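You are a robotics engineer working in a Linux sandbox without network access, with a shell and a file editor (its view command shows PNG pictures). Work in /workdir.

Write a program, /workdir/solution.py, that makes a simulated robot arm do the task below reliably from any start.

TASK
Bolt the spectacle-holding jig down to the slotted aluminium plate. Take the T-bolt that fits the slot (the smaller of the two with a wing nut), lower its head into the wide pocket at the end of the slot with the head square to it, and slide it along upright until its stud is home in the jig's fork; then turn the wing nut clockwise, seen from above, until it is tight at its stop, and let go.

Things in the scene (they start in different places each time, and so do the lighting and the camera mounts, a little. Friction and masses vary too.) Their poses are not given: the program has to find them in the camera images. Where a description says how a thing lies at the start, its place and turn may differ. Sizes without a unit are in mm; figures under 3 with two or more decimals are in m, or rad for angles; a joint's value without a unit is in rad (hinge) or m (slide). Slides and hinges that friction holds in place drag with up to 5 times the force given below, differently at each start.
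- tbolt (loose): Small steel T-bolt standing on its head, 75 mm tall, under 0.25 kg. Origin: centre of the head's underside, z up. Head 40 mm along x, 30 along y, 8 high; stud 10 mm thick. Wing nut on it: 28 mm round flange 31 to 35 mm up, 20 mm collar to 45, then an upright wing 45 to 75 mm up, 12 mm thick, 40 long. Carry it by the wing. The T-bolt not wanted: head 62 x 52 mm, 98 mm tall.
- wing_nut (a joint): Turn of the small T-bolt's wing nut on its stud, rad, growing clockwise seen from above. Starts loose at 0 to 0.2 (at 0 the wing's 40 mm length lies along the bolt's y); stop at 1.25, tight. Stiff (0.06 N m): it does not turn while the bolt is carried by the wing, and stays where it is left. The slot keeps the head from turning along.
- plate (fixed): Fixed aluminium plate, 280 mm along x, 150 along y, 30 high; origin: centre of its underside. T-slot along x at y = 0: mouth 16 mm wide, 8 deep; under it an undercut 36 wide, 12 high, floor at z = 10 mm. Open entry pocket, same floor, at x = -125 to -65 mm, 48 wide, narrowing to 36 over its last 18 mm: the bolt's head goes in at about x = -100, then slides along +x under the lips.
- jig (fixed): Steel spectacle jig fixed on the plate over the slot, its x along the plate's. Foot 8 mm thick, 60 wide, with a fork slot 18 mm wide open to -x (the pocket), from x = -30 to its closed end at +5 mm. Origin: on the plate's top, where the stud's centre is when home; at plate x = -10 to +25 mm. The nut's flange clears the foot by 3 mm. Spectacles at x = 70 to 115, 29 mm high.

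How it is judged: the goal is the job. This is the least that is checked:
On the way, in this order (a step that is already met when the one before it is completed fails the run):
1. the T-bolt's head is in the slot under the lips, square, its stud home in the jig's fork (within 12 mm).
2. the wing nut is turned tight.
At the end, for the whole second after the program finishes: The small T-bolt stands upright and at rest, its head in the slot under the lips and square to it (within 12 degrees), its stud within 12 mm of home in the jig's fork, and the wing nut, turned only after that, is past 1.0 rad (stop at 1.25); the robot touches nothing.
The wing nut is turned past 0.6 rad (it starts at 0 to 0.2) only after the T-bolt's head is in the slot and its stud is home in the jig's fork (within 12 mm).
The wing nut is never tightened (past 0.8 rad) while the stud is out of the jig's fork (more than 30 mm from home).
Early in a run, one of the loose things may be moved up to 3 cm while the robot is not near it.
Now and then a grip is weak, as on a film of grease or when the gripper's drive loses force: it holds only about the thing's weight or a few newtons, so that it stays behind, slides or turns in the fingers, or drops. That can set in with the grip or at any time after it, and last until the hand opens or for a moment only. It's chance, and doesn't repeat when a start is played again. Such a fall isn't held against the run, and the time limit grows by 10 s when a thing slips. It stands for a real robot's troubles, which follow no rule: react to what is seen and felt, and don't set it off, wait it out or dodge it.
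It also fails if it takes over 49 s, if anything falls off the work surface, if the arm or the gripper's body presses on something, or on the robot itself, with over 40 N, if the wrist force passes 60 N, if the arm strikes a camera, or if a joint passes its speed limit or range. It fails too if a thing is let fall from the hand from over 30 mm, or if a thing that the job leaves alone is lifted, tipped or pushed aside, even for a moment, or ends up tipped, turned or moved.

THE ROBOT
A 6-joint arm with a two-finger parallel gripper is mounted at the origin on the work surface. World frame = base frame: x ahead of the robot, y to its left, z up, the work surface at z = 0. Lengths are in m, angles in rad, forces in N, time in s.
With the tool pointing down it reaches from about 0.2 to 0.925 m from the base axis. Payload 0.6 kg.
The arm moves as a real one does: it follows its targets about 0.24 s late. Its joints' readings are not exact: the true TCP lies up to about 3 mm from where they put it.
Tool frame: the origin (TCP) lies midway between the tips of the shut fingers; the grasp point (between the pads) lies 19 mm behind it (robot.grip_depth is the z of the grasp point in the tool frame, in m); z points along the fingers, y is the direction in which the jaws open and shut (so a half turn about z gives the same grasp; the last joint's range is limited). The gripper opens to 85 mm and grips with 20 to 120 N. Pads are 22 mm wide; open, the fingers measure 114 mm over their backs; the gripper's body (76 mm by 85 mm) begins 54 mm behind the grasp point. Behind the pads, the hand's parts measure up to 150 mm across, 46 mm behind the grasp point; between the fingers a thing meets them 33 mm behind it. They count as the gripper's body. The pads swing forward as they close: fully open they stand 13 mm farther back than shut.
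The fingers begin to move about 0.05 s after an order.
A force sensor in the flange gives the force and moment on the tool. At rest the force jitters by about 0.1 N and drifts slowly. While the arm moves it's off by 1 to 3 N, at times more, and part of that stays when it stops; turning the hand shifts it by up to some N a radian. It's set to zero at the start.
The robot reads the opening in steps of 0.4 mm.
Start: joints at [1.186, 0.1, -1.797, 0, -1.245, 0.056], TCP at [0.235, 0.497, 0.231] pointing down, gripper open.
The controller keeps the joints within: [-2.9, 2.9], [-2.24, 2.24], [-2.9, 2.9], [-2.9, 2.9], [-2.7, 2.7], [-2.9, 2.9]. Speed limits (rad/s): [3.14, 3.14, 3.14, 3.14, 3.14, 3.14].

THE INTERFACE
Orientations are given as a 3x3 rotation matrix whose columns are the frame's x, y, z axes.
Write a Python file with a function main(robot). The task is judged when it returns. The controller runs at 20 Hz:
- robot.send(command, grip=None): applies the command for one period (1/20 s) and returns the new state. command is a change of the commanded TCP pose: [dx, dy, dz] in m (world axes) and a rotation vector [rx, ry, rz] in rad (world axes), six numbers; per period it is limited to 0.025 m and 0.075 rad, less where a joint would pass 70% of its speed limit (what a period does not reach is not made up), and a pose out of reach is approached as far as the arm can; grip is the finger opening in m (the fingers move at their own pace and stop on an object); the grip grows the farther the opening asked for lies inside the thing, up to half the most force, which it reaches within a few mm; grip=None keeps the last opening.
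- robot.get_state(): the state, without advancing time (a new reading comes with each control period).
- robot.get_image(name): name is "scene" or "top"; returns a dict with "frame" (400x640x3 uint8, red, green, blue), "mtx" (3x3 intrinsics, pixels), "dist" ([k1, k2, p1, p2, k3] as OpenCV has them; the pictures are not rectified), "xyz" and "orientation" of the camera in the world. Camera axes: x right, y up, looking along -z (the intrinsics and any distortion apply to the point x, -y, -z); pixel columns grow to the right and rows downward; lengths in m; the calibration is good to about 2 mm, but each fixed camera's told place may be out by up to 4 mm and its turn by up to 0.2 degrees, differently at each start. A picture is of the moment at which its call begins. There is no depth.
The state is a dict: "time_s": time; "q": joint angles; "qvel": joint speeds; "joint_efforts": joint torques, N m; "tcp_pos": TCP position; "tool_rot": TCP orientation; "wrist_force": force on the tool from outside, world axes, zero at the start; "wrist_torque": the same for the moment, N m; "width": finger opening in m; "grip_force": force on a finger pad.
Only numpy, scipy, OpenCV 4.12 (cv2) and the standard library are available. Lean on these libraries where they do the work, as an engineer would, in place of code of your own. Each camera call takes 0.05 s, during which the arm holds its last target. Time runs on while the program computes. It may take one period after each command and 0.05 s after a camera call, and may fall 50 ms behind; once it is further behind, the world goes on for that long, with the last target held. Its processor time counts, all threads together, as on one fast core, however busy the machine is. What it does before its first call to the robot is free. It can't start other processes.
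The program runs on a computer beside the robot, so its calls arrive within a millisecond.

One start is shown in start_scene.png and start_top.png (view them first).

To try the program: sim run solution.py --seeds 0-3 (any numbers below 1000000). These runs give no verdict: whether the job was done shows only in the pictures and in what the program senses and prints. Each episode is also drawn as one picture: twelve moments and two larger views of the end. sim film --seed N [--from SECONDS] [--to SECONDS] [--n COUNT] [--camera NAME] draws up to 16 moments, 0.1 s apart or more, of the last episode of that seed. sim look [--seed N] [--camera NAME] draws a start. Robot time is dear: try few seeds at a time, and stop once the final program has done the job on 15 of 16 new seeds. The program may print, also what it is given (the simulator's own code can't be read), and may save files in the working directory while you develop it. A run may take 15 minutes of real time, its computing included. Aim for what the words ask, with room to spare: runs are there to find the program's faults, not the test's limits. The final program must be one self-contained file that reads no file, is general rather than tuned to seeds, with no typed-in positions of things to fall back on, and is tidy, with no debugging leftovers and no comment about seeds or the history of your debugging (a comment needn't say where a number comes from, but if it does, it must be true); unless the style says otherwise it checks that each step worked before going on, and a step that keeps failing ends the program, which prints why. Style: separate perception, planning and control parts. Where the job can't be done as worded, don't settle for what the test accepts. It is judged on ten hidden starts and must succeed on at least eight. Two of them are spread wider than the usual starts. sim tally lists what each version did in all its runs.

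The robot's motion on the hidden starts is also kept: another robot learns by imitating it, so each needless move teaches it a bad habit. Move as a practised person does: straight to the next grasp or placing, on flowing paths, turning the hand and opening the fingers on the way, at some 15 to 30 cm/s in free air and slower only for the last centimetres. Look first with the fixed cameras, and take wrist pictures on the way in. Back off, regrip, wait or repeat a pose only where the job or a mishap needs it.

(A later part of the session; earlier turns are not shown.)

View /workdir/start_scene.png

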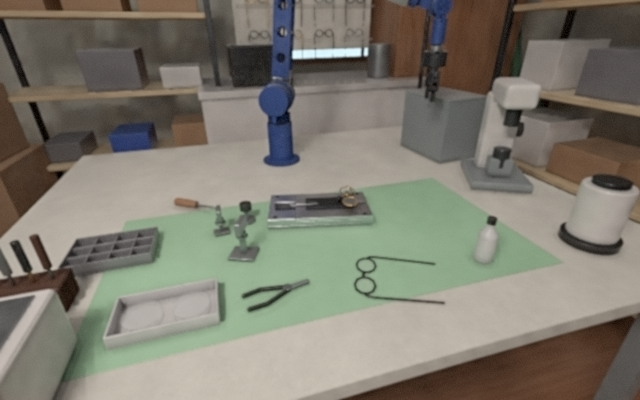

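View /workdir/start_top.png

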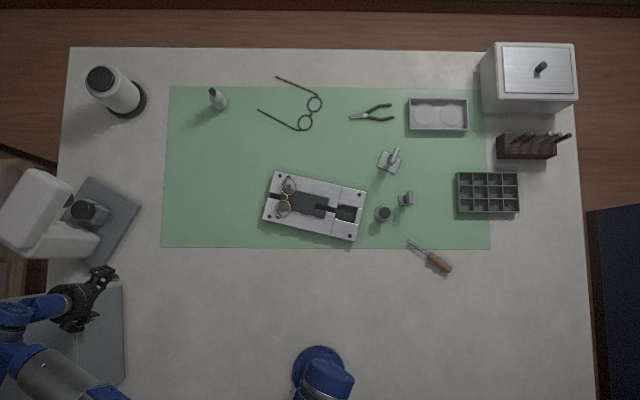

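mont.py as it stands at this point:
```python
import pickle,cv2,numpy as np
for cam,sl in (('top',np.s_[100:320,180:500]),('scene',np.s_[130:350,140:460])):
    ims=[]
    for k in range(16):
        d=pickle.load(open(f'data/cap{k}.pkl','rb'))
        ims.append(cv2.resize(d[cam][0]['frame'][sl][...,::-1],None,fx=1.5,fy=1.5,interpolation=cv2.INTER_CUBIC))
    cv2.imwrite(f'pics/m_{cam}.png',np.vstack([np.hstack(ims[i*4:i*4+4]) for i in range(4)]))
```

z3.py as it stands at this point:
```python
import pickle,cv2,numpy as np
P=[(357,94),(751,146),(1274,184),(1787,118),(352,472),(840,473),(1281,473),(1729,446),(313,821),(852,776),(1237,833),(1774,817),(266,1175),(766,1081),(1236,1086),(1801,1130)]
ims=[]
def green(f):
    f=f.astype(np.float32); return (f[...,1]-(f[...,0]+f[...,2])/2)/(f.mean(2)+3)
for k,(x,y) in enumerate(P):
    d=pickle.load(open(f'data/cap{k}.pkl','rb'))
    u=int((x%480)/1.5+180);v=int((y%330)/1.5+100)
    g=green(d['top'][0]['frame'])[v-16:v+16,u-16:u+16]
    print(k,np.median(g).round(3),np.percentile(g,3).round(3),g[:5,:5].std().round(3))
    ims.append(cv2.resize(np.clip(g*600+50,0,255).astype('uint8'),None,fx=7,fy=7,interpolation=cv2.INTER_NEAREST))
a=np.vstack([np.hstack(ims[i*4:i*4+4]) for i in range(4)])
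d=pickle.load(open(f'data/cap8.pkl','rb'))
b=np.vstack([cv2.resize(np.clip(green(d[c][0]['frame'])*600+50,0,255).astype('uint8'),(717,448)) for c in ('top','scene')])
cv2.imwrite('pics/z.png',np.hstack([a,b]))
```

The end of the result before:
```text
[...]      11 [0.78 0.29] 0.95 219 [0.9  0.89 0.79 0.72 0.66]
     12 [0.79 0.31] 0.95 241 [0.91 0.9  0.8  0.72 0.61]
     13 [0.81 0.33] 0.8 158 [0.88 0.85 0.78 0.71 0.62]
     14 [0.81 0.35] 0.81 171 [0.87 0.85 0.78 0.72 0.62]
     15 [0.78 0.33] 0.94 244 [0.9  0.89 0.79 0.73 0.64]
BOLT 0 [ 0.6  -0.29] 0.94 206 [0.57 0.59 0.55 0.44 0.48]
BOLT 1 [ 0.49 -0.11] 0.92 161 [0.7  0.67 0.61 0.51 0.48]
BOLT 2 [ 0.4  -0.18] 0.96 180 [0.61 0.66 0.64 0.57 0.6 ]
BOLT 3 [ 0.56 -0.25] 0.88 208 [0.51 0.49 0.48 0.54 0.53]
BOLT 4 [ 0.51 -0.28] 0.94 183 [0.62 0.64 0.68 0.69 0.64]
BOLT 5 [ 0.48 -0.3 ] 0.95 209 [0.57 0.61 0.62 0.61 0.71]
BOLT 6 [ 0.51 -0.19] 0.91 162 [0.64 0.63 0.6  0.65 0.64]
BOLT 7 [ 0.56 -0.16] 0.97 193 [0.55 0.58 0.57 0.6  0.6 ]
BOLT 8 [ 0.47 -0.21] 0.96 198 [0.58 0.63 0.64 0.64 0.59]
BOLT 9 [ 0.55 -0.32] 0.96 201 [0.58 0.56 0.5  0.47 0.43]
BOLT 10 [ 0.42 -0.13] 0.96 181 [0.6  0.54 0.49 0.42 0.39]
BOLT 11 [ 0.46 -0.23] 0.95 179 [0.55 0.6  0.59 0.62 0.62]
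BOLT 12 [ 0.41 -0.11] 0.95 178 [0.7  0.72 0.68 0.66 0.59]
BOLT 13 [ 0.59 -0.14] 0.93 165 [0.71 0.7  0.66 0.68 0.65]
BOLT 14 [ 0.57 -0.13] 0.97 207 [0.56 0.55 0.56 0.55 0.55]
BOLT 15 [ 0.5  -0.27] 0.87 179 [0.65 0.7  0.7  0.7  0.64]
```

```bash
cd /workdir; cat > p1.py <<'E'
"""Bolt the spectacle jig down: put the small T-bolt into the slot, slide it home, tighten its nut."""
from dataclasses import dataclass, replace

import cv2
import numpy as np
from scipy.interpolate import BPoly
from scipy.optimize import least_squares
from scipy.spatial.transform import Rotation

cv2.setNumThreads(1)

# ---------------------------------------------------------------- geometry (m, rad)

MM = 1e-3
UP = np.array([0.0, 0.0, 1.0])
BOLT_HEIGHT = 75 * MM
WING_THICKNESS = 12 * MM
NUT_LOOSE, NUT_STOP = (0.0, 0.2), 1.25
PLATE_HALF = np.array([140, 75]) * MM
PLATE_TOP, SLOT_FLOOR, FOOT_TOP = 30 * MM, 10 * MM, 38 * MM
POCKET_BACK, POCKET_FRONT = -125 * MM, -65 * MM
HOME_RANGE = (-10 * MM, 25 * MM)
FORK_LENGTH = 30 * MM


def rot_z(angle):
    return Rotation.from_rotvec(angle * UP).as_matrix()


def wrap(angle, period=2 * np.pi):
    return (angle + period / 2) % period - period / 2


@dataclass
class Plate:
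    origin: np.ndarray
    yaw: float
    home: float  # plate x of the stud when it is home in the fork

    @property
    def axes(self):
        return rot_z(self.yaw)

    def to_world(self, points):
        return np.asarray(points) @ self.axes.T + self.origin

    def to_local(self, points):
        return (np.asarray(points) - self.origin) @ self.axes


@dataclass
class Bolt:
    origin: np.ndarray
    axes: np.ndarray
    nut: float

    @property
    def wing_axes(self):
        return self.axes @ rot_z(-self.nut)


# ---------------------------------------------------------------- perception

class View:
    """One picture with its camera model."""

    def __init__(self, image):
        self.mtx, self.dist = np.asarray(image["mtx"]), np.asarray(image["dist"])
        self.pos = np.asarray(image["xyz"])
        self.axes = np.asarray(image["orientation"]) * [1, -1, -1]
        frame = image["frame"].astype(np.float32)
        self.luma = cv2.cvtColor(frame, cv2.COLOR_RGB2GRAY)
        self.green = cv2.transform(frame, np.array([[-0.5, 1.0, -0.5]]))

    def project(self, points):
        """Pixels of world points; the lenses distort radially only."""
        local = (np.asarray(points) - self.pos) @ self.axes
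        ray = local[..., :2] / local[..., 2:]
        r2 = (ray * ray).sum(-1, keepdims=True)
        k1, k2, _, _, k3 = self.dist
        return ray * (1 + r2 * (k1 + r2 * (k2 + r2 * k3))) * self.mtx.diagonal()[:2] + self.mtx[:2, 2]

    def at_height(self, pixel, z):
        ray = cv2.undistortPoints(np.array([[pixel]], float), self.mtx, self.dist)[0, 0]
        ray = self.axes @ np.append(ray, 1.0)
        return self.pos + ray * (z - self.pos[2]) / ray[2]

    def sample(self, grid):
        """Brightness at a 2-D array of world points."""
        return cv2.remap(self.luma, self.project(grid).astype(np.float32), None,
                         cv2.INTER_LINEAR, borderMode=cv2.BORDER_REPLICATE)


def search_plate(top):
    """Rough plate pose: match its pattern of dark pocket, slot and jig on bright metal."""
    cell, reach = 7 * MM, 25
    xs, ys = np.arange(0.05, 1.05, cell), np.arange(-0.65, 0.65, cell)
    grid = np.stack(np.broadcast_arrays(xs[:, None], ys, PLATE_TOP), -1)
    plan = cv2.GaussianBlur(np.log(top.sample(grid) + 20), (0, 0), 0.7)
    offsets = np.moveaxis(np.mgrid[-reach:reach + 1, -reach:reach + 1], 0, -1) * cell / MM
    best = (-1.0,)
    for yaw in np.arange(0, 2 * np.pi, np.pi / 18):
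        x, y = np.moveaxis(offsets @ rot_z(yaw)[:2, :2], -1, 0)
        y = abs(y)
        dark = (y < 8) & (x > -125) | (y < 24) & (abs(x + 95) < 30) | (y < 30) & (x > -22)
        pattern = cv2.GaussianBlur(1 - dark.astype(np.float32), (0, 0), 0.7)
        inside = ((x > -138) & (x < 70) & (y < 68)).astype(np.float32)
        match = cv2.matchTemplate(plan, pattern, cv2.TM_CCOEFF_NORMED, mask=inside)
        _, score, _, (col, row) = cv2.minMaxLoc(np.nan_to_num(match, posinf=0, neginf=0))
        best = max(best, (score, yaw, xs[row + reach], ys[col + reach]))
    score, yaw, x, y = best
    return score, Plate(np.array([x, y, 0.0]), yaw, np.mean(HOME_RANGE))


def edge_offset(view, plate, centre, normal, reach):
    """How far along `normal` from `centre` (plate frame) the picture steps from dark to bright."""
    across = np.arange(-reach, reach, 0.5 * MM)
    along = np.linspace(-5 * MM, 5 * MM, 7)
    grid = centre + across[:, None, None] * normal + along[:, None] * np.cross(UP, normal)
    slope = np.gradient(view.sample(plate.to_world(grid)).mean(1))
    slope = np.convolve(slope, np.hanning(7), "same")
    weight = np.clip(slope - 0.6 * slope.max(), 0, None) * (abs(across - across[slope.argmax()]) < 4 * MM)
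    return weight @ across / (weight.sum() + 1e-9)


def fit_plate(view, plate, reach):
    """Refine the plate's pose and the jig's place on the edges of pocket, slot and jig."""
    ex, ey = np.eye(3)[:2]
    edges = []  # centre, normal towards the bright side, whether it moves with the jig
    for side in (-1, 1):
        edges += [([x * MM, side * 24 * MM, PLATE_TOP], side * ey, 0) for x in (-115, -103, -91)]
        edges += [([-55 * MM, side * 8 * MM, PLATE_TOP], side * ey, 0)]
        edges += [([plate.home + x * MM, side * 30 * MM, FOOT_TOP - 2 * MM], side * ey, 1)
                  for x in (-15, 0, 15, 30, 45)]
        edges += [([POCKET_BACK, side * 9 * MM, PLATE_TOP], -ex, 0),
                  ([POCKET_FRONT, side * 16 * MM, PLATE_TOP], ex, 0),
                  ([plate.home - FORK_LENGTH, side * 20 * MM, FOOT_TOP - 2 * MM], -ex, 1)]
    rows, offsets = [], []
    for centre, normal, on_jig in edges:
        rows.append([*normal[:2], np.cross(centre, normal)[2] / 0.1, on_jig * normal[0]])
        span = reach * (2.2 if on_jig and normal[0] else 1)
        offsets.append(edge_offset(view, plate, np.array(centre), normal, span) / MM)
    rows = np.array(rows)
    fit = least_squares(lambda p: rows @ p - offsets, np.zeros(4), lambda p: rows.copy(), loss="soft_l1")
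    dx, dy, turn, shift = fit.x * MM
    return Plate(plate.to_world([dx, dy, 0]), plate.yaw + turn / 0.1, plate.home + shift), np.median(abs(fit.fun)) * MM


def box(length, width, *heights):
    return np.array([[x * length / 2, y * width / 2, z]
                     for z in heights for x in (-1, 1) for y in (-1, 1)]) * MM


def cylinder(diameter, *heights):
    turns = np.linspace(0, 2 * np.pi, 10, endpoint=False)
    return np.array([[diameter / 2 * np.cos(t), diameter / 2 * np.sin(t), z]
                     for z in heights for t in turns]) * MM


# Convex parts of the bolt from the top down: the first two turn with the nut.
BOLT_PARTS = [box(11, 39, 75), box(12, 40, 45, 75), cylinder(20, 35, 45), cylinder(28, 31, 35),
              cylinder(10, 8, 31), box(40, 30, 8), box(40, 30, 0, 8)]


def bolt_outlines(view, bolt):
    wing_axes = bolt.wing_axes
    return [view.project(part @ (wing_axes if i < 2 else bolt.axes).T + bolt.origin)
            for i, part in enumerate(BOLT_PARTS)]


def silhouette(outlines, corner, size):
    image = np.zeros((2 * size, 2 * size), np.uint8)
    for outline in outlines:
        points = np.round((outline - corner + 0.25) * 32).astype(np.int32)
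        cv2.fillConvexPoly(image, cv2.convexHull(points), 255, shift=4)
    return cv2.GaussianBlur(image, (0, 0), 2.0).reshape(size, 2, size, 2).mean((1, 3), np.float32) / 255


def clutter_map(top):
    """Per pixel, how surely a thing stands on the green mat there (0 to 1), and the mat's extent."""
    ratio = cv2.GaussianBlur(top.green, (0, 0), 0.7) / (cv2.GaussianBlur(top.luma, (0, 0), 1.2) + 3)
    green = cv2.morphologyEx((ratio > 0.085).astype(np.uint8), cv2.MORPH_OPEN, np.ones((5, 5)))
    contours, _ = cv2.findContours(green, cv2.RETR_EXTERNAL, cv2.CHAIN_APPROX_SIMPLE)
    hull = cv2.convexHull(max(contours, key=cv2.contourArea))
    mat = cv2.erode(cv2.fillConvexPoly(np.zeros_like(green), hull, 1), np.ones((5, 5)))
    small = np.clip(ratio[::4, ::4] * 1000, 0, 255).astype(np.uint8)
    bare = cv2.morphologyEx(cv2.medianBlur(small, 5), cv2.MORPH_CLOSE, np.ones((11, 11)))
    bare = np.maximum(cv2.resize(bare, ratio.shape[::-1]) / np.float32(1000), 0.1)
    return np.clip((1 - ratio / bare) / 0.65, 0, 1) * mat, mat


def round_cap_score(top, pixel):
    """How well a dark disc matches near `pixel`: knobs and bottle caps do, a wing nut does not."""
    patch = np.log(cv2.getRectSubPix(top.luma, (37, 37), tuple(map(float, np.round(pixel)))) + 10)
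    scores = []
    for radius in (3.7, 5.5, 6.0):
        half = int(radius + 3)
        distance = np.hypot(*np.mgrid[-half:half + 1, -half:half + 1]).astype(np.float32)
        scores.append(np.nanmax(cv2.matchTemplate(
            patch, np.clip(distance - radius + 0.5, 0, 1), cv2.TM_CCOEFF_NORMED,
            mask=(distance < radius + 2.5).astype(np.float32))))
    return max(scores)


def search_bolt(top, near=None):
    """Rough pose of the small bolt standing on the mat (within 6 cm of `near`), with its score."""
    clutter, mat = clutter_map(top)
    blobs = cv2.GaussianBlur(clutter, (0, 0), 4) - cv2.GaussianBlur(clutter, (0, 0), 9)
    rows, cols = np.nonzero((blobs == cv2.dilate(blobs, np.ones((11, 11)))) & (blobs > 0.13))
    size, play = 30, 4
    best = (-1.0, None)
    for pixel in np.c_[cols, rows]:
        origin = top.at_height(pixel, 0.03) * [1, 1, 0]
        if near is not None and np.linalg.norm(origin - near) > 0.06:
            continue
        patch = cv2.getRectSubPix(clutter, (size + 2 * play,) * 2, tuple(pixel - 0.5))
        penalty = 1.5 * max(0.0, round_cap_score(top, pixel) - 0.70)
        for yaw in np.arange(0, np.pi, np.pi / 12):
            bolt = Bolt(origin, rot_z(yaw), np.mean(NUT_LOOSE))
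            pattern = silhouette(bolt_outlines(top, bolt), pixel - size // 2, size)
            _, score, _, at = cv2.minMaxLoc(cv2.matchTemplate(patch, pattern, cv2.TM_CCOEFF_NORMED))
            if DBG is not None: DBG.setdefault(tuple(origin[:2].round(2).tolist()),[]).append((round(score-penalty,2),round(score,2),round(float(blobs[pixel[1],pixel[0]]),2)))
            if score - penalty > best[0]:
                moved = top.at_height(top.project(origin) + at - play, 0.0)
                best = (score - penalty, replace(bolt, origin=moved))
    return best
DBG=None

class Patch:
    """The part of a picture around a bolt, to be explained by smoothly shaded parts of the model."""

    def __init__(self, view, bolt, softness, margin=4):
        corners = np.vstack(bolt_outlines(view, bolt))
        low = np.maximum(corners.min(0) - margin, 0).astype(int)
        high = np.minimum(corners.max(0) + margin + 2, view.luma.shape[::-1]).astype(int)
        self.window = np.s_[low[1]:high[1], low[0]:high[0]]
        self.view, self.softness = view, softness
        self.luma = view.luma[self.window] - view.luma[self.window].mean()
        self.shade = cv2.GaussianBlur(self.luma, (0, 0), 1.0).ravel() / 30
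        self.green = view.green[self.window].ravel()
        self.pixels = np.mgrid[self.window][::-1].reshape(2, -1).astype(np.float32)

    def layers(self, bolt):
        """Each part's share of each pixel; the background's share comes last."""
        free, shares = np.ones(self.luma.size, np.float32), []
        for outline in bolt_outlines(self.view, bolt):
            hull = cv2.convexHull(outline.astype(np.float32))[:, 0]
            sides = np.concatenate([hull[1:], hull[:1]]) - hull
            inward = sides[:, ::-1] * np.float32([-1, 1]) / np.hypot(*sides.T)[:, None]
            depth = (inward @ self.pixels - (inward * hull).sum(1)[:, None]).min(0)
            shares.append(free * (0.5 + 0.5 * np.tanh(depth / self.softness)))
            free = free - shares[-1]
        return np.stack(shares + [free], -1).reshape(*self.luma.shape, -1)

    def residuals(self, bolt):
        """Brightness is sharp and varies within a part; colour is blurred and taken as even."""
        share = self.layers(bolt)
        pure = share * share * share
        local = (cv2.GaussianBlur(pure * self.luma[..., None], (11, 11), 2.0)
                 / (cv2.GaussianBlur(pure, (11, 11), 2.0) + 1e-4))
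        luma_error = (self.luma - (share * local).sum(-1)).ravel()
        basis = cv2.GaussianBlur(share, (7, 7), 1.0).reshape(self.luma.size, -1)
        basis = np.c_[basis, basis[:, -1] * self.shade]
        colours = np.linalg.solve(basis.T @ basis + 0.05 * np.eye(basis.shape[1]), basis.T @ self.green)
        error = np.concatenate([luma_error, 2 * (self.green - basis @ colours)]) / 8
        return error / np.sqrt(np.sqrt(1 + error * error))


def minimise(residuals, count, evaluations=10):
    """Least squares over `count` parameters that start at 0 and move the picture by about 1 mm each."""
    offset = 100.0  # least_squares takes its difference step relative to the parameter's size
    return least_squares(lambda p: residuals(p - offset), np.full(count, offset), diff_step=0.002,
                         max_nfev=evaluations, ftol=1e-3).x - offset


def fit_bolt(top, rough):
    """Refine a standing bolt's place, its turn and the turn of its nut."""
    patch = Patch(top, rough, softness=0.6)

    def pose(p):
        return Bolt(rough.origin + np.append(p[:2], 0) * MM, rough.axes @ rot_z(0.05 * p[2]),
                    rough.nut + 0.05 * p[3])

    bolt = pose(minimise(lambda p: np.append(patch.residuals(pose(p)), 0.7 * p[3]), 4))
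    return replace(bolt, nut=np.clip(bolt.nut, *NUT_LOOSE))
E
cat > t3.py <<'E'
import p1; from p1 import *
import pickle,time,glob
ims=[]
for k in range(16):
    d=pickle.load(open(f'data/cap{k}.pkl','rb'))
    t0=time.process_time();v=View(d['top'][0]);s=View(d['scene'][0])
    sc,pl=search_plate(v);t1=time.process_time()
    pl,_=fit_plate(v,pl,.012);pl,_=fit_plate(v,pl,.007);pl,e=fit_plate(v,pl,.005);t2=time.process_time()
    p2,_=fit_plate(s,pl,.016);p2,e2=fit_plate(s,p2,.008)
    p1.DBG={}
    t3=time.process_time();bs,b=search_bolt(v);t4=time.process_time();b=fit_bolt(v,b);t5=time.process_time()
    print(k,'%.2f'%sc,pl.origin[:2].round(3),'yaw %.1f %.1f home %.1f %.1f e %.2f %.2f'%(np.degrees(pl.yaw),np.degrees(p2.yaw),pl.home*1e3,p2.home*1e3,e*1e3,e2*1e3),((p2.to_world([-.1,0,0])-pl.to_world([-.1,0,0]))[:2]*1e3).round(1),
      b.origin[:2].round(3),'nut %.2f'%b.nut,np.round([t1-t0,t2-t1,t4-t3,t5-t4],2),len(p1.DBG),sorted([max(x) for x in p1.DBG.values()])[::-1][:3])
    g=np.stack(np.broadcast_arrays(np.arange(-.15,.15,.00075)[None],np.arange(-.08,.08,.00075)[:,None],.03),-1)
    im=cv2.cvtColor(np.clip(v.sample(pl.to_world(g))*1.5,0,255).astype('uint8'),8)
    f=lambda x,y:(int((x+.15)/.00075),int((y+.08)/.00075))
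    for a,c in [((-.14,-.075),(.14,.075)),((-.125,-.024),(-.065,.024)),((pl.home-.03,-.03),(pl.home+.06,.03)),((pl.home-.03,-.009),(pl.home+.005,.009))]: cv2.rectangle(im,f(*a),f(*c),(0,0,255))
    ims.append(im)
cv2.imwrite('pics/z.png',np.vstack([np.hstack(ims[i*4:i*4+4]) for i in range(4)]))
E
OMP_NUM_THREADS=1 python3 t3.py | sed 's/np.float..//g'
```

View /workdir/pics/z.png

```text
0 0.94 [0.544 0.016] yaw 73.0 72.0 home 17.8 17.9 e 0.45 3.39 [-13.3   1. ] [ 0.596 -0.286] nut 0.03 [1.43 0.06 1.69 0.08] 21 [(0.96, 0.96, 0.47), (0.79, 0.79, 0.42), (0.73, 0.73, 0.41)]
1 0.90 [0.555 0.181] yaw 105.4 105.0 home -0.5 -4.6 e 0.33 2.66 [ 8.8 -8.8] [ 0.487 -0.106] nut 0.10 [1.22 0.03 1.38 0.07] 22 [((0.93), 0.96, 0.46), (0.76, 0.76, 0.42), (0.75, 0.75, 0.42)]
2 0.88 [0.559 0.15 ] yaw 93.0 95.2 home -8.4 -12.0 e 0.45 4.11 [4.  2.2] [ 0.402 -0.181] nut 0.20 [1.56 0.05 1.75 0.12] 21 [(0.98, 0.98, 0.49), ((0.76), 0.8, 0.24), (0.76, 0.76, 0.42)]
3 0.92 [0.635 0.235] yaw 75.2 73.6 home 9.7 12.6 e 0.28 2.69 [-3.7  3.1] [ 0.555 -0.249] nut 0.13 [1.7  0.06 1.97 0.06] 22 [(0.94, 0.94, 0.44), (0.69, 0.69, 0.41), ((0.65), 0.95, 0.48)]
4 0.90 [0.619 0.15 ] yaw 75.9 73.4 home 9.7 7.2 e 0.46 2.65 [-4.1 -0.3] [ 0.508 -0.282] nut 0.14 [1.72 0.06 1.92 0.05] 21 [(0.97, 0.97, 0.45), (0.75, 0.75, 0.35), (0.73, 0.73, 0.42)]
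5 0.91 [0.571 0.096] yaw 82.3 81.2 home -9.0 -10.2 e 0.34 2.92 [ 0.8 -0.7] [ 0.365 -0.353] nut 0.19 [1.71 0.06 1.68 0.09] 22 [(0.78, 0.78, 0.42), ((0.77), 0.9, 0.45), ((0.7), 0.91, 0.48)]
6 0.90 [0.503 0.059] yaw 80.9 79.1 home -0.3 -1.1 e 0.34 4.82 [0.8 3.3] [ 0.505 -0.194] nut 0.11 [1.43 0.06 1.43 0.05] 20 [(0.93, 0.93, 0.35), (0.75, 0.75, 0.41), ((0.73), 0.93, 0.49)]
7 0.89 [0.533 0.203] yaw 85.5 84.1 home 23.5 21.1 e 0.43 2.85 [1.7 1.1] [ 0.559 -0.156] nut 0.03 [1.45 0.06 1.97 0.08] 22 [(0.98, 0.98, 0.48), (0.74, 0.74, 0.38), (0.69, 0.69, 0.14)]
8 0.94 [0.464 0.099] yaw 99.6 98.4 home 19.7 18.6 e 0.27 3.18 [10.9 -4.6] [ 0.468 -0.208] nut 0.06 [1.72 0.06 1.77 0.03] 22 [(0.97, 0.97, 0.48), (0.78, 0.78, 0.43), (0.71, 0.71, 0.3)]
9 0.96 [0.526 0.001] yaw 99.4 97.9 home 13.6 11.5 e 0.44 3.74 [-7.   0.1] [ 0.55  -0.319] nut 0.14 [1.62 0.04 1.52 0.06] 20 [(0.97, 0.97, 0.46), (0.77, 0.77, 0.42), ((0.76), 0.95, 0.49)]
10 0.93 [0.547 0.182] yaw 76.7 77.4 home 7.0 5.9 e 0.50 2.71 [2.3 4.2] [ 0.416 -0.135] nut 0.09 [1.6  0.05 1.37 0.03] 20 [(0.98, 0.98, 0.48), ((0.75), 0.78, 0.42), (0.71, 0.71, 0.41)]
11 0.91 [0.494 0.226] yaw 73.5 72.8 home -5.8 -2.9 e 0.30 3.24 [ 3.3 -2.9] [ 0.463 -0.228] nut 0.08 [1.35 0.04 1.43 0.04] 22 [(0.97, 0.97, 0.43), ((0.73), 0.95, 0.5), (0.73, 0.73, 0.43)]
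12 0.95 [0.588 0.113] yaw 78.7 77.5 home 2.4 1.7 e 0.29 2.34 [ 7.8 -2.9] [ 0.413 -0.109] nut 0.19 [1.33 0.03 1.25 0.05] 19 [((0.96), 0.98, 0.48), ((0.73), 0.93, 0.49), (0.72, 0.72, 0.41)]
13 0.93 [0.608 0.066] yaw 81.6 79.6 home -9.3 -9.6 e 0.54 2.95 [-3.5 -0.7] [ 0.594 -0.142] nut 0.19 [1.51 0.05 1.58 0.05] 22 [((0.94), 0.96, 0.43), (0.76, 0.76, 0.42), ((0.61), 0.95, 0.46)]
14 0.92 [0.55  0.177] yaw 102.6 101.3 home 12.4 14.4 e 0.57 3.15 [ 3.2 -9.8] [ 0.571 -0.127] nut 0.20 [1.49 0.06 1.57 0.05] 23 [(0.98, 0.98, 0.48), (0.77, 0.77, 0.43), ((0.74), 0.92, 0.49)]
15 0.93 [0.538 0.091] yaw 74.4 73.0 home 9.8 10.1 e 0.48 2.76 [ 3.6 -3.2] [ 0.5   -0.277] nut 0.19 [1.35 0.03 1.8  0.07] 21 [(0.86, 0.86, 0.28), ((0.75), 0.92, 0.48), (0.69, 0.69, 0.33)]
```

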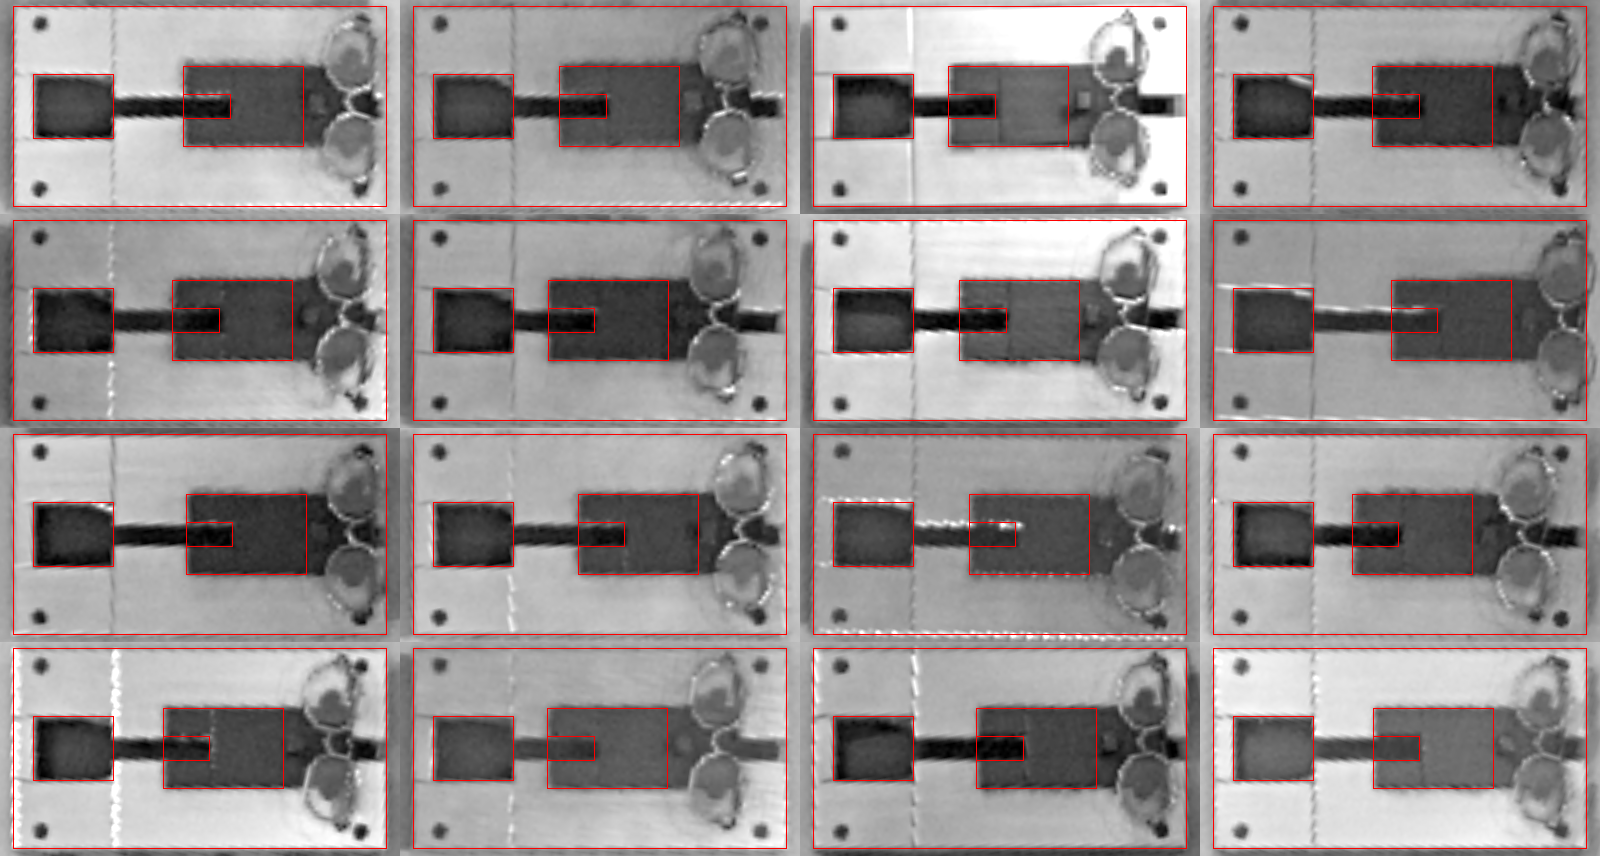

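```bash
cd /workdir; cat > t4.py <<'E'
from p1 import *
import pickle
rows=[]
for cam in('top','scene'):
  ims=[]
  for k in (0,1,8,14):
    d=pickle.load(open(f'data/cap{k}.pkl','rb'));v=View(d[cam][0]);c=v.project(np.zeros(3)).round().astype(int)
    f=cv2.copyMakeBorder(d[cam][0]['frame'],0,40,0,0,0)
    im=cv2.resize(np.clip(f[c[1]-34:c[1]+26,c[0]-30:c[0]+30,::-1]*1.5,0,255).astype('uint8'),None,fx=8,fy=8,interpolation=cv2.INTER_CUBIC)
    t=np.linspace(0,6.3,60)
    for z in (0,.012):
        p=(v.project(np.c_[.07*np.cos(t),.07*np.sin(t),t*0+z])-c+[30,34]+.5)*8
        cv2.polylines(im,[p.astype(np.int32)],True,(0,0,255))
    ims.append(im)
  rows.append(np.hstack(ims))
cv2.imwrite('pics/z.png',np.vstack(rows))
import cProfile,pstats
v=View(d['top'][0])
cProfile.run('search_plate(v);search_bolt(v)','/tmp/p');pstats.Stats('/tmp/p').sort_stats('tottime').print_stats(10)
E
OMP_NUM_THREADS=1 python3 t4.py | tail -18
```

View /workdir/pics/z.png

```text
         40877 function calls in 3.211 seconds

   Ordered by: internal time
   List reduced from 122 to 10 due to restriction <10>

   ncalls  tottime  percall  cumtime  percall filename:lineno(function)
      381    2.694    0.007    2.694    0.007 {matchTemplate}
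     1948    0.087    0.000    0.105    0.000 /workdir/p1.py:75(project)
      317    0.075    0.000    0.075    0.000 {GaussianBlur}
      588    0.045    0.000    0.045    0.000 /workdir/p1.py:26(rot_z)
     2639    0.044    0.000    0.044    0.000 {method 'reduce' of 'numpy.ufunc' objects}
      276    0.034    0.000    0.177    0.001 /workdir/p1.py:171(silhouette)
      276    0.026    0.000    0.140    0.001 /workdir/p1.py:165(bolt_outlines)
        1    0.022    0.022    1.804    1.804 /workdir/p1.py:205(search_bolt)
     1933    0.012    0.000    0.012    0.000 {fillConvexPoly}
```

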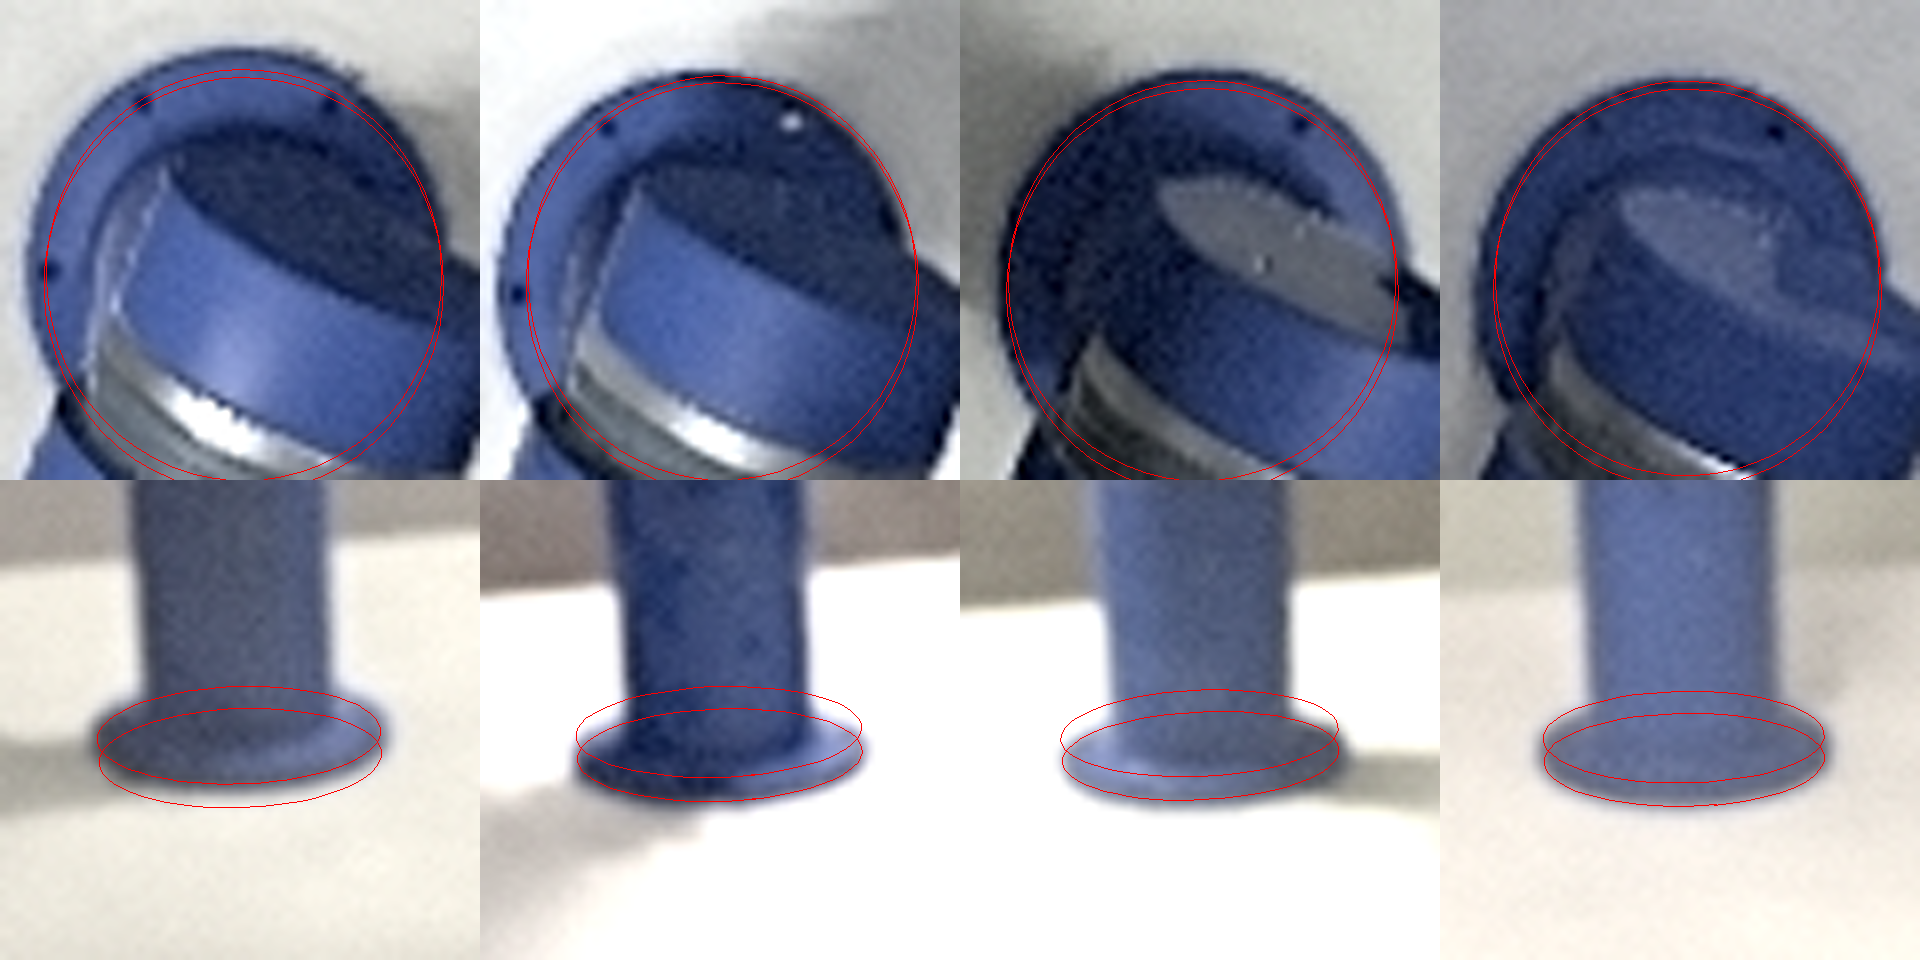

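```bash
cd /workdir; cat > t5.py <<'E'
from p1 import *
import pickle,time
def circ(v,R=None,angs=np.radians(np.arange(-55,105,6))):
    across=np.arange(.055,.095,.0005);pts=[]
    for a in angs:
        n=np.array([np.cos(a),np.sin(a),0]);t=np.cross(UP,n)
        g=across[:,None,None]*n+np.linspace(-.003,.003,5)[:,None]*t
        s=np.convolve(np.gradient(v.sample(g).mean(1)),np.hanning(7),'same')
        w=np.clip(s-.6*s.max(),0,None)*(abs(across-across[s.argmax()])<.004)
        pts.append(w@across/w.sum())
    pts=np.array(pts)*1e3;P=pts[:,None]*np.c_[np.cos(angs),np.sin(angs)]
    r=least_squares(lambda p:np.hypot(*(P-p[:2]).T)-(R or p[2]),[0,0,74],loss='soft_l1',f_scale=.5)
    return r.x,np.median(abs(r.fun))
def edge(v,c,n):
    across=np.arange(-.03,.03,.0005);n=np.array(n,float);t=np.cross(UP,n)
    g=np.array(c)+across[:,None,None]*n+np.linspace(-.03,.03,25)[:,None]*t
    p=cv2.remap(v.green,v.project(g).astype('f4'),None,1).mean(1)
    s=np.abs(np.convolve(np.gradient(p),np.hanning(7),'same'));w=np.clip(s-.4*s.max(),0,None)
    return w@across/w.sum()*1e3
A=[]
for k in range(16):
    d=pickle.load(open(f'data/cap{k}.pkl','rb'));v=View(d['top'][0]);s=View(d['scene'][0])
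    if k==0: print([v.at_height(p,0) for p in [(430,243),(250,243),(160,200)]])
    c,e=circ(v);c2,_=circ(v,74.5)
    A.append([*c,e,*c2[:2],edge(v,[.35,0,0],[1,0,0]),edge(v,[.85,0,0],[1,0,0]),edge(v,[.62,.5,0],[0,1,0]),edge(v,[.40,-.5,0],[0,1,0])])
A=np.array(A);np.set_printoptions(suppress=True,linewidth=150);print(A.round(1));print(A.mean(0).round(1),A.std(0).round(1))
for o in (0,4):print((A[:,6:]-A[:,[o,o,o+1,o+1]]).std(0).round(1))
E
OMP_NUM_THREADS=1 python3 t5.py
```

```text
[array([ 0.35807912, -0.32318976,  0.        ]), array([0.36129488, 0.20686469, 0.        ]), array([0.49035964, 0.47864618, 0.        ])]
[[  2.5   1.9  75.3   0.3   3.4   2.2   3.7   4.6 -26.3  -8.4]
 [ -3.4   6.4  75.    0.2  -2.8   6.6  -2.6  -3.6 -22.6  -1.6]
 [ -0.3  -2.4  74.7   0.1  -0.1  -2.3   1.    1.9 -27.5 -13.3]
 [ -2.7   0.7  74.7   0.2  -2.5   0.8  -2.6  -4.3 -27.6  -9.7]
 [  3.9   0.3  75.2   0.3   4.7   0.5   5.3   6.7 -26.1 -10.2]
 [ -0.6   1.7  74.5   0.3  -0.6   1.7  -0.5  -1.5 -26.9  -8.4]
 [ -2.   -2.6  74.8   0.2  -1.6  -2.4  -0.9  -0.4 -27.6 -11.7]
 [ -2.4  -3.1  75.2   0.3  -1.6  -2.7  -1.3  -0.7 -27.4 -12.9]
 [ -0.9  -1.2  75.1   0.2  -0.2  -0.9   0.8   0.9 -27.6 -11.9]
 [  4.7   1.8  75.    0.3   5.2   2.    5.6   5.6 -26.2  -8.6]
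 [  0.1   0.4  74.8   0.3   0.4   0.5   0.3   0.6 -27.2  -9.7]
 [ -6.6  -1.8  75.6   0.3  -5.2  -1.3  -4.   -4.3 -27.3 -11.3]
 [  1.2   3.5  74.2   0.3   0.9   3.4   1.4   0.4 -26.2  -7.4]
 [  0.8   1.   75.3   0.2   1.7   1.3   2.5   3.7 -26.   -9.8]
 [ -4.    2.1  75.2   0.2  -3.1   2.3  -2.1  -1.5 -25.2  -8.1]
 [ -2.1   2.   75.2   0.2  -1.2   2.2  -0.2  -0.4 -25.6  -7.9]]
[ -0.7   0.7  75.    0.2  -0.2   0.9   0.4   0.5 -26.5  -9.4] [2.9 2.4 0.3 0.1 2.8 2.4 2.7 3.2 1.2 2.7]
[0.7 1.4 1.5 0.7]
[0.4 1.1 1.4 0.7]
```

```bash
cd /workdir; python3 - <<'E'
import re
s=open('p1.py').read()
def sub(a,b,new):
    global s
    i=s.index(a); j=s.index(b,i); s=s[:i]+new+s[j:]
s=s.replace('''    return Rotation.from_rotvec(angle * UP).as_matrix()''','''    cos, sin = np.cos(angle), np.sin(angle)
    return np.array([[cos, -sin, 0.0], [sin, cos, 0.0], [0.0, 0.0, 1.0]])''')
s=s.replace('FORK_LENGTH = 30 * MM\n','FORK_LENGTH = 30 * MM\nBASE_RADIUS = 75 * MM  # of the robot\'s foot, measured in the top pictures\n')
s=s.replace('import numpy as np\n','import numpy as np\nfrom numpy.lib.stride_tricks import sliding_window_view\n')
s=s.replace('def __init__(self, image):','def __init__(self, image, correction=0.0):').replace('np.asarray(image["xyz"])','np.asarray(image["xyz"]) + correction')
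sub('def search_plate','def fit_plate','''def best_match(image, patterns, mask=None):
    """Best normalised correlation of any of the patterns: score, pattern index, top-left (row, col)."""
    shape = patterns[0].shape
    mask = np.ones(shape, bool) if mask is None else mask
    views = sliding_window_view(image, shape)
    windows = views[..., mask].reshape(-1, mask.sum())
    windows = windows - windows.mean(1, keepdims=True)
    kernels = np.float32(patterns)[:, mask]
    kernels -= kernels.mean(1, keepdims=True)
    kernels /= np.linalg.norm(kernels, axis=1, keepdims=True)
    scores = windows @ kernels.T / (np.sqrt(np.einsum("ij,ij->i", windows, windows))[:, None] + 1e-3)
    place, index = np.unravel_index(scores.argmax(), scores.shape)
    return scores.max(), index, np.array(np.unravel_index(place, views.shape[:2]))


def edge_offset(view, centre, normal, reach):
    """How far along the level `normal` from `centre` the picture steps from dark to bright."""
    across = np.arange(-reach, reach, 0.5 * MM)
    along = np.linspace(-4 * MM, 4 * MM, 7)
    tangent = np.array([-normal[1], normal[0], 0.0])
    profile = view.sample(centre + across[:, None, None] * normal + along[:, None] * tangent).mean(1)
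    slope = np.convolve(np.gradient(profile), np.hanning(7), "same")
    weight = np.clip(slope - 0.6 * slope.max(), 0, None) * (abs(across - across[slope.argmax()]) < 4 * MM)
    return weight @ across / (weight.sum() + 1e-9)


def top_camera_correction(top):
    """Shift of the top camera that puts the rim of the robot's foot round the origin."""
    turns = np.radians(np.arange(-55, 105, 6))
    normals = np.c_[np.cos(turns), np.sin(turns), np.zeros_like(turns)]
    rim = np.array([(BASE_RADIUS + edge_offset(top, BASE_RADIUS * n, n, 18 * MM)) * n[:2] for n in normals])
    fit = least_squares(lambda c: np.hypot(*(rim / MM - c).T) - BASE_RADIUS / MM, np.zeros(2),
                        loss="soft_l1", f_scale=0.5)
    return -np.append(fit.x, 0) * MM if np.median(abs(fit.fun)) < 1.0 else np.zeros(3)


def search_plate(top):
    """Rough plate pose and its score: match the dark pocket, slot and jig on the bright metal."""
    cell, half, centre = 8 * MM, 9, -65 * MM
    xs, ys = np.arange(0.15, 1.0, cell), np.arange(-0.6, 0.6, cell)
    grid = np.stack(np.broadcast_arrays(xs[:, None], ys, PLATE_TOP), -1)
    plan = cv2.GaussianBlur(np.log(top.sample(grid) + 20), (0, 0), 0.7)
    offsets = np.moveaxis(np.mgrid[-half:half + 1, -half:half + 1], 0, -1) * cell / MM
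    yaws, patterns = np.arange(0, 2 * np.pi, np.pi / 24), []
    for yaw in yaws:
        x, y = np.moveaxis(offsets @ rot_z(yaw)[:2, :2], -1, 0)
        x, y = x + centre / MM, abs(y)
        dark = (y < 8) & (x > -125) | (y < 24) & (abs(x + 95) < 30) | (y < 30) & (x > -22)
        patterns.append(cv2.GaussianBlur(1 - dark.astype(np.float32), (0, 0), 0.7))
    score, index, (row, col) = best_match(plan, patterns, np.linalg.norm(offsets, axis=-1) < 73)
    origin = np.array([xs[row + half], ys[col + half], 0.0]) - centre * rot_z(yaws[index])[:, 0]
    return score, Plate(origin, yaws[index], np.mean(HOME_RANGE))


''')
s=s.replace('edge_offset(view, plate, np.array(centre), normal, span)','edge_offset(view, plate.to_world(centre), plate.axes @ normal, span)')
s=s.replace('np.cross(centre, normal)[2] / 0.1','(centre[0] * normal[1] - centre[1] * normal[0]) / 0.1')
sub('# Convex parts','def silhouette','''# Convex parts of the bolt from the top down: the first two turn with the nut.
BOLT_PARTS = [box(11, 39, 75), box(12, 40, 45, 75), cylinder(20, 35, 45), cylinder(28, 31, 35),
              cylinder(10, 8, 31), box(40, 30, 8), box(40, 30, 0, 8)]
WING_POINTS, BODY_POINTS = np.vstack(BOLT_PARTS[:2]), np.vstack(BOLT_PARTS[2:])
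PART_ENDS = np.cumsum([len(part) for part in BOLT_PARTS])[:-1]


def bolt_outlines(view, bolt):
    points = np.vstack([WING_POINTS @ bolt.wing_axes.T, BODY_POINTS @ bolt.axes.T])
    return np.split(view.project(points + bolt.origin), PART_ENDS)


''')
sub('def silhouette','def clutter_map','''def silhouette(outlines, corner, size):
    image = np.zeros((2 * size, 2 * size), np.uint8)
    for outline in outlines:
        points = ((outline - corner + 0.25) * 32).astype(np.int32)
        cv2.fillConvexPoly(image, cv2.convexHull(points), 255, shift=4)
    return cv2.GaussianBlur(cv2.resize(image, (size, size)) / np.float32(255), (5, 5), 1.0)


''')
sub('def round_cap_score','class Patch','''def round_cap_score(top, pixel):
    """How well a dark disc matches near `pixel`: knobs and bottle caps do, a wing nut does not."""
    scores = []
    for radius, play in ((3.7, 11), (5.5, 6), (6.0, 6)):
        half = int(radius + 3)
        patch = cv2.getRectSubPix(top.luma, (2 * (half + play) + 1,) * 2, tuple(np.round(pixel) * 1.0))
        distance = np.hypot(*np.mgrid[-half:half + 1, -half:half + 1])
        disc = np.clip(distance - radius + 0.5, 0, 1)
        scores.append(best_match(np.log(patch + 10), [disc], distance < radius + 2.5)[0])
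    return max(scores)


def search_bolt(top, near=None):
    """Score and rough pose of the small bolt standing on the mat (within 7 cm of `near`)."""
    clutter, _ = clutter_map(top)
    coarse = cv2.pyrDown(clutter)
    around = cv2.GaussianBlur(coarse, (0, 0), 4.5)
    blobs = cv2.GaussianBlur(coarse, (0, 0), 1.9) - around
    rows, cols = np.nonzero((blobs == cv2.dilate(blobs, np.ones((5, 5)))) & (blobs > 0.17) & (around < 0.55))
    size, play = 28, 5
    best = (-1.0, None)
    for pixel in 2 * np.c_[cols, rows]:
        origin = top.at_height(pixel, 0.03) * [1, 1, 0]
        if near is not None and np.linalg.norm(origin - near) > 0.07:
            continue
        bolts = [Bolt(origin, rot_z(yaw), np.mean(NUT_LOOSE)) for yaw in np.arange(0, np.pi, np.pi / 10)]
        patterns = [silhouette(bolt_outlines(top, bolt), pixel - size // 2, size) for bolt in bolts]
        patch = cv2.getRectSubPix(clutter, (size + 2 * play,) * 2, tuple(pixel - 0.5))
        score, index, at = best_match(patch, patterns)
        shift = at[::-1] - play
        if score > 0.7:
            score -= 1.5 * max(0.0, round_cap_score(top, pixel + shift) - 0.72)
        if DBG is not None: DBG[tuple(origin[:2].round(2).tolist())]=[(round(float(score),2),round(float(blobs[pixel[1]//2,pixel[0]//2]),2),round(float(around[pixel[1]//2,pixel[0]//2]),2))]
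        if score > best[0]:
            best = (score, replace(bolts[index], origin=top.at_height(top.project(origin) + shift, 0.0)))
    return best
DBG=None

''')
open('p1.py','w').write(s)
E
sed -i 's/sc,pl=search_plate(v)/v.pos+=top_camera_correction(v);sc,pl=search_plate(v)/' t3.py
OMP_NUM_THREADS=1 python3 t3.py | sed 's/np.float..//g'
```

```text
0 0.91 [0.541 0.014] yaw 73.0 71.3 home 17.8 17.8 e 0.39 3.34 [-11.    3.2] [ 0.593 -0.288] nut 0.03 [0.28 0.03 0.07 0.09] 6 [(0.96, 0.47, 0.3), (0.8, 0.43, 0.29), (0.73, 0.49, 0.35)]
1 0.94 [0.559 0.175] yaw 105.4 105.2 home -0.5 -4.7 e 0.34 2.71 [ 5.5 -2.4] [ 0.49  -0.113] nut 0.09 [0.07 0.04 0.08 0.1 ] 9 [(0.95, 0.47, 0.25), (0.75, 0.43, 0.34), (0.74, 0.43, 0.52)]
2 0.88 [0.56  0.153] yaw 93.0 97.5 home -8.3 -27.7 e 0.45 3.80 [6.5 0. ] [ 0.403 -0.178] nut 0.20 [0.07 0.05 0.06 0.06] 6 [(0.97, 0.49, 0.28), (0.8, 0.24, 0.13), (0.76, 0.42, 0.31)]
3 0.94 [0.638 0.234] yaw 75.1 73.6 home 9.7 12.5 e 0.28 2.81 [-6.5  3.5] [ 0.559 -0.25 ] nut 0.13 [0.06 0.04 0.06 0.05] 6 [(0.97, 0.45, 0.36), (0.67, 0.49, 0.38), (0.67, 0.42, 0.54)]
4 0.97 [0.615 0.15 ] yaw 75.8 73.4 home 9.6 7.3 e 0.42 2.59 [-0.1  0. ] [ 0.504 -0.283] nut 0.14 [0.07 0.04 0.07 0.05] 6 [(0.96, 0.46, 0.28), (0.75, 0.35, 0.2), (0.74, 0.49, 0.32)]
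5 0.89 [0.572 0.095] yaw 82.3 81.2 home -9.0 -10.2 e 0.37 2.73 [-0.4  0.7] [ 0.486 -0.294] nut 0.08 [0.07 0.05 0.06 0.1 ] 7 [(0.82, 0.46, 0.33), (0.79, 0.44, 0.3), (0.73, 0.48, 0.36)]
6 0.93 [0.505 0.062] yaw 80.9 79.2 home -0.3 -1.1 e 0.33 4.79 [-1.4  0.6] [ 0.507 -0.191] nut 0.11 [0.08 0.04 0.06 0.04] 6 [(0.94, 0.36, 0.23), (0.75, 0.5, 0.32), (0.74, 0.42, 0.53)]
7 0.90 [0.536 0.205] yaw 85.5 83.9 home 23.5 21.0 e 0.37 2.96 [-0.6 -1.8] [ 0.562 -0.153] nut 0.03 [0.06 0.04 0.07 0.07] 8 [(0.98, 0.49, 0.3), (0.73, 0.39, 0.25), (0.68, 0.49, 0.37)]
8 0.90 [0.465 0.1  ] yaw 99.6 98.5 home 19.7 18.6 e 0.28 3.32 [10.  -5.7] [ 0.469 -0.207] nut 0.06 [0.06 0.04 0.07 0.04] 8 [(0.97, 0.48, 0.31), (0.77, 0.43, 0.3), (0.7, 0.41, 0.54)]
9 0.96 [ 0.522 -0.001] yaw 99.5 98.1 home 13.6 11.5 e 0.46 3.84 [-2.1  2. ] [ 0.546 -0.321] nut 0.14 [0.07 0.04 0.06 0.1 ] 6 [(0.97, 0.47, 0.29), (0.78, 0.5, 0.33), (0.77, 0.42, 0.32)]
10 0.94 [0.547 0.181] yaw 76.8 77.3 home 7.0 5.9 e 0.48 2.73 [2.  4.5] [ 0.416 -0.135] nut 0.10 [0.25 0.04 0.05 0.04] 7 [(0.98, 0.5, 0.27), (0.77, 0.43, 0.33), (0.71, 0.5, 0.36)]
11 0.93 [0.5   0.228] yaw 73.6 72.3 home -5.8 -3.4 e 0.40 3.28 [-2.7 -4.3] [ 0.469 -0.227] nut 0.10 [0.06 0.04 0.05 0.07] 7 [(0.96, 0.44, 0.26), (0.75, 0.51, 0.31), (0.72, 0.44, 0.33)]
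12 0.95 [0.588 0.11 ] yaw 78.6 77.8 home 2.3 1.6 e 0.32 2.23 [8.3 0.1] [ 0.413 -0.112] nut 0.18 [0.06 0.04 0.06 0.05] 7 [(0.98, 0.49, 0.27), (0.75, 0.5, 0.36), (0.7, 0.42, 0.5)]
13 0.93 [0.607 0.065] yaw 81.6 79.5 home -9.3 -9.6 e 0.43 2.65 [-2.3  0.4] [ 0.593 -0.143] nut 0.19 [0.06 0.04 0.06 0.04] 7 [(0.96, 0.43, 0.26), (0.74, 0.43, 0.51), (0.63, 0.46, 0.27)]
14 0.92 [0.554 0.175] yaw 102.6 101.3 home 12.4 14.3 e 0.59 3.27 [-0.4 -7.9] [ 0.575 -0.129] nut 0.20 [0.06 0.04 0.06 0.07] 8 [(0.98, 0.49, 0.31), (0.76, 0.5, 0.39), (0.76, 0.44, 0.34)]
15 0.93 [0.54  0.089] yaw 74.4 73.0 home 9.8 9.8 e 0.53 2.93 [ 2.  -0.9] [ 0.502 -0.279] nut 0.18 [0.06 0.04 0.06 0.05] 7 [(0.86, 0.28, 0.24), (0.85, 0.28, 0.22), (0.77, 0.49, 0.34)]
```

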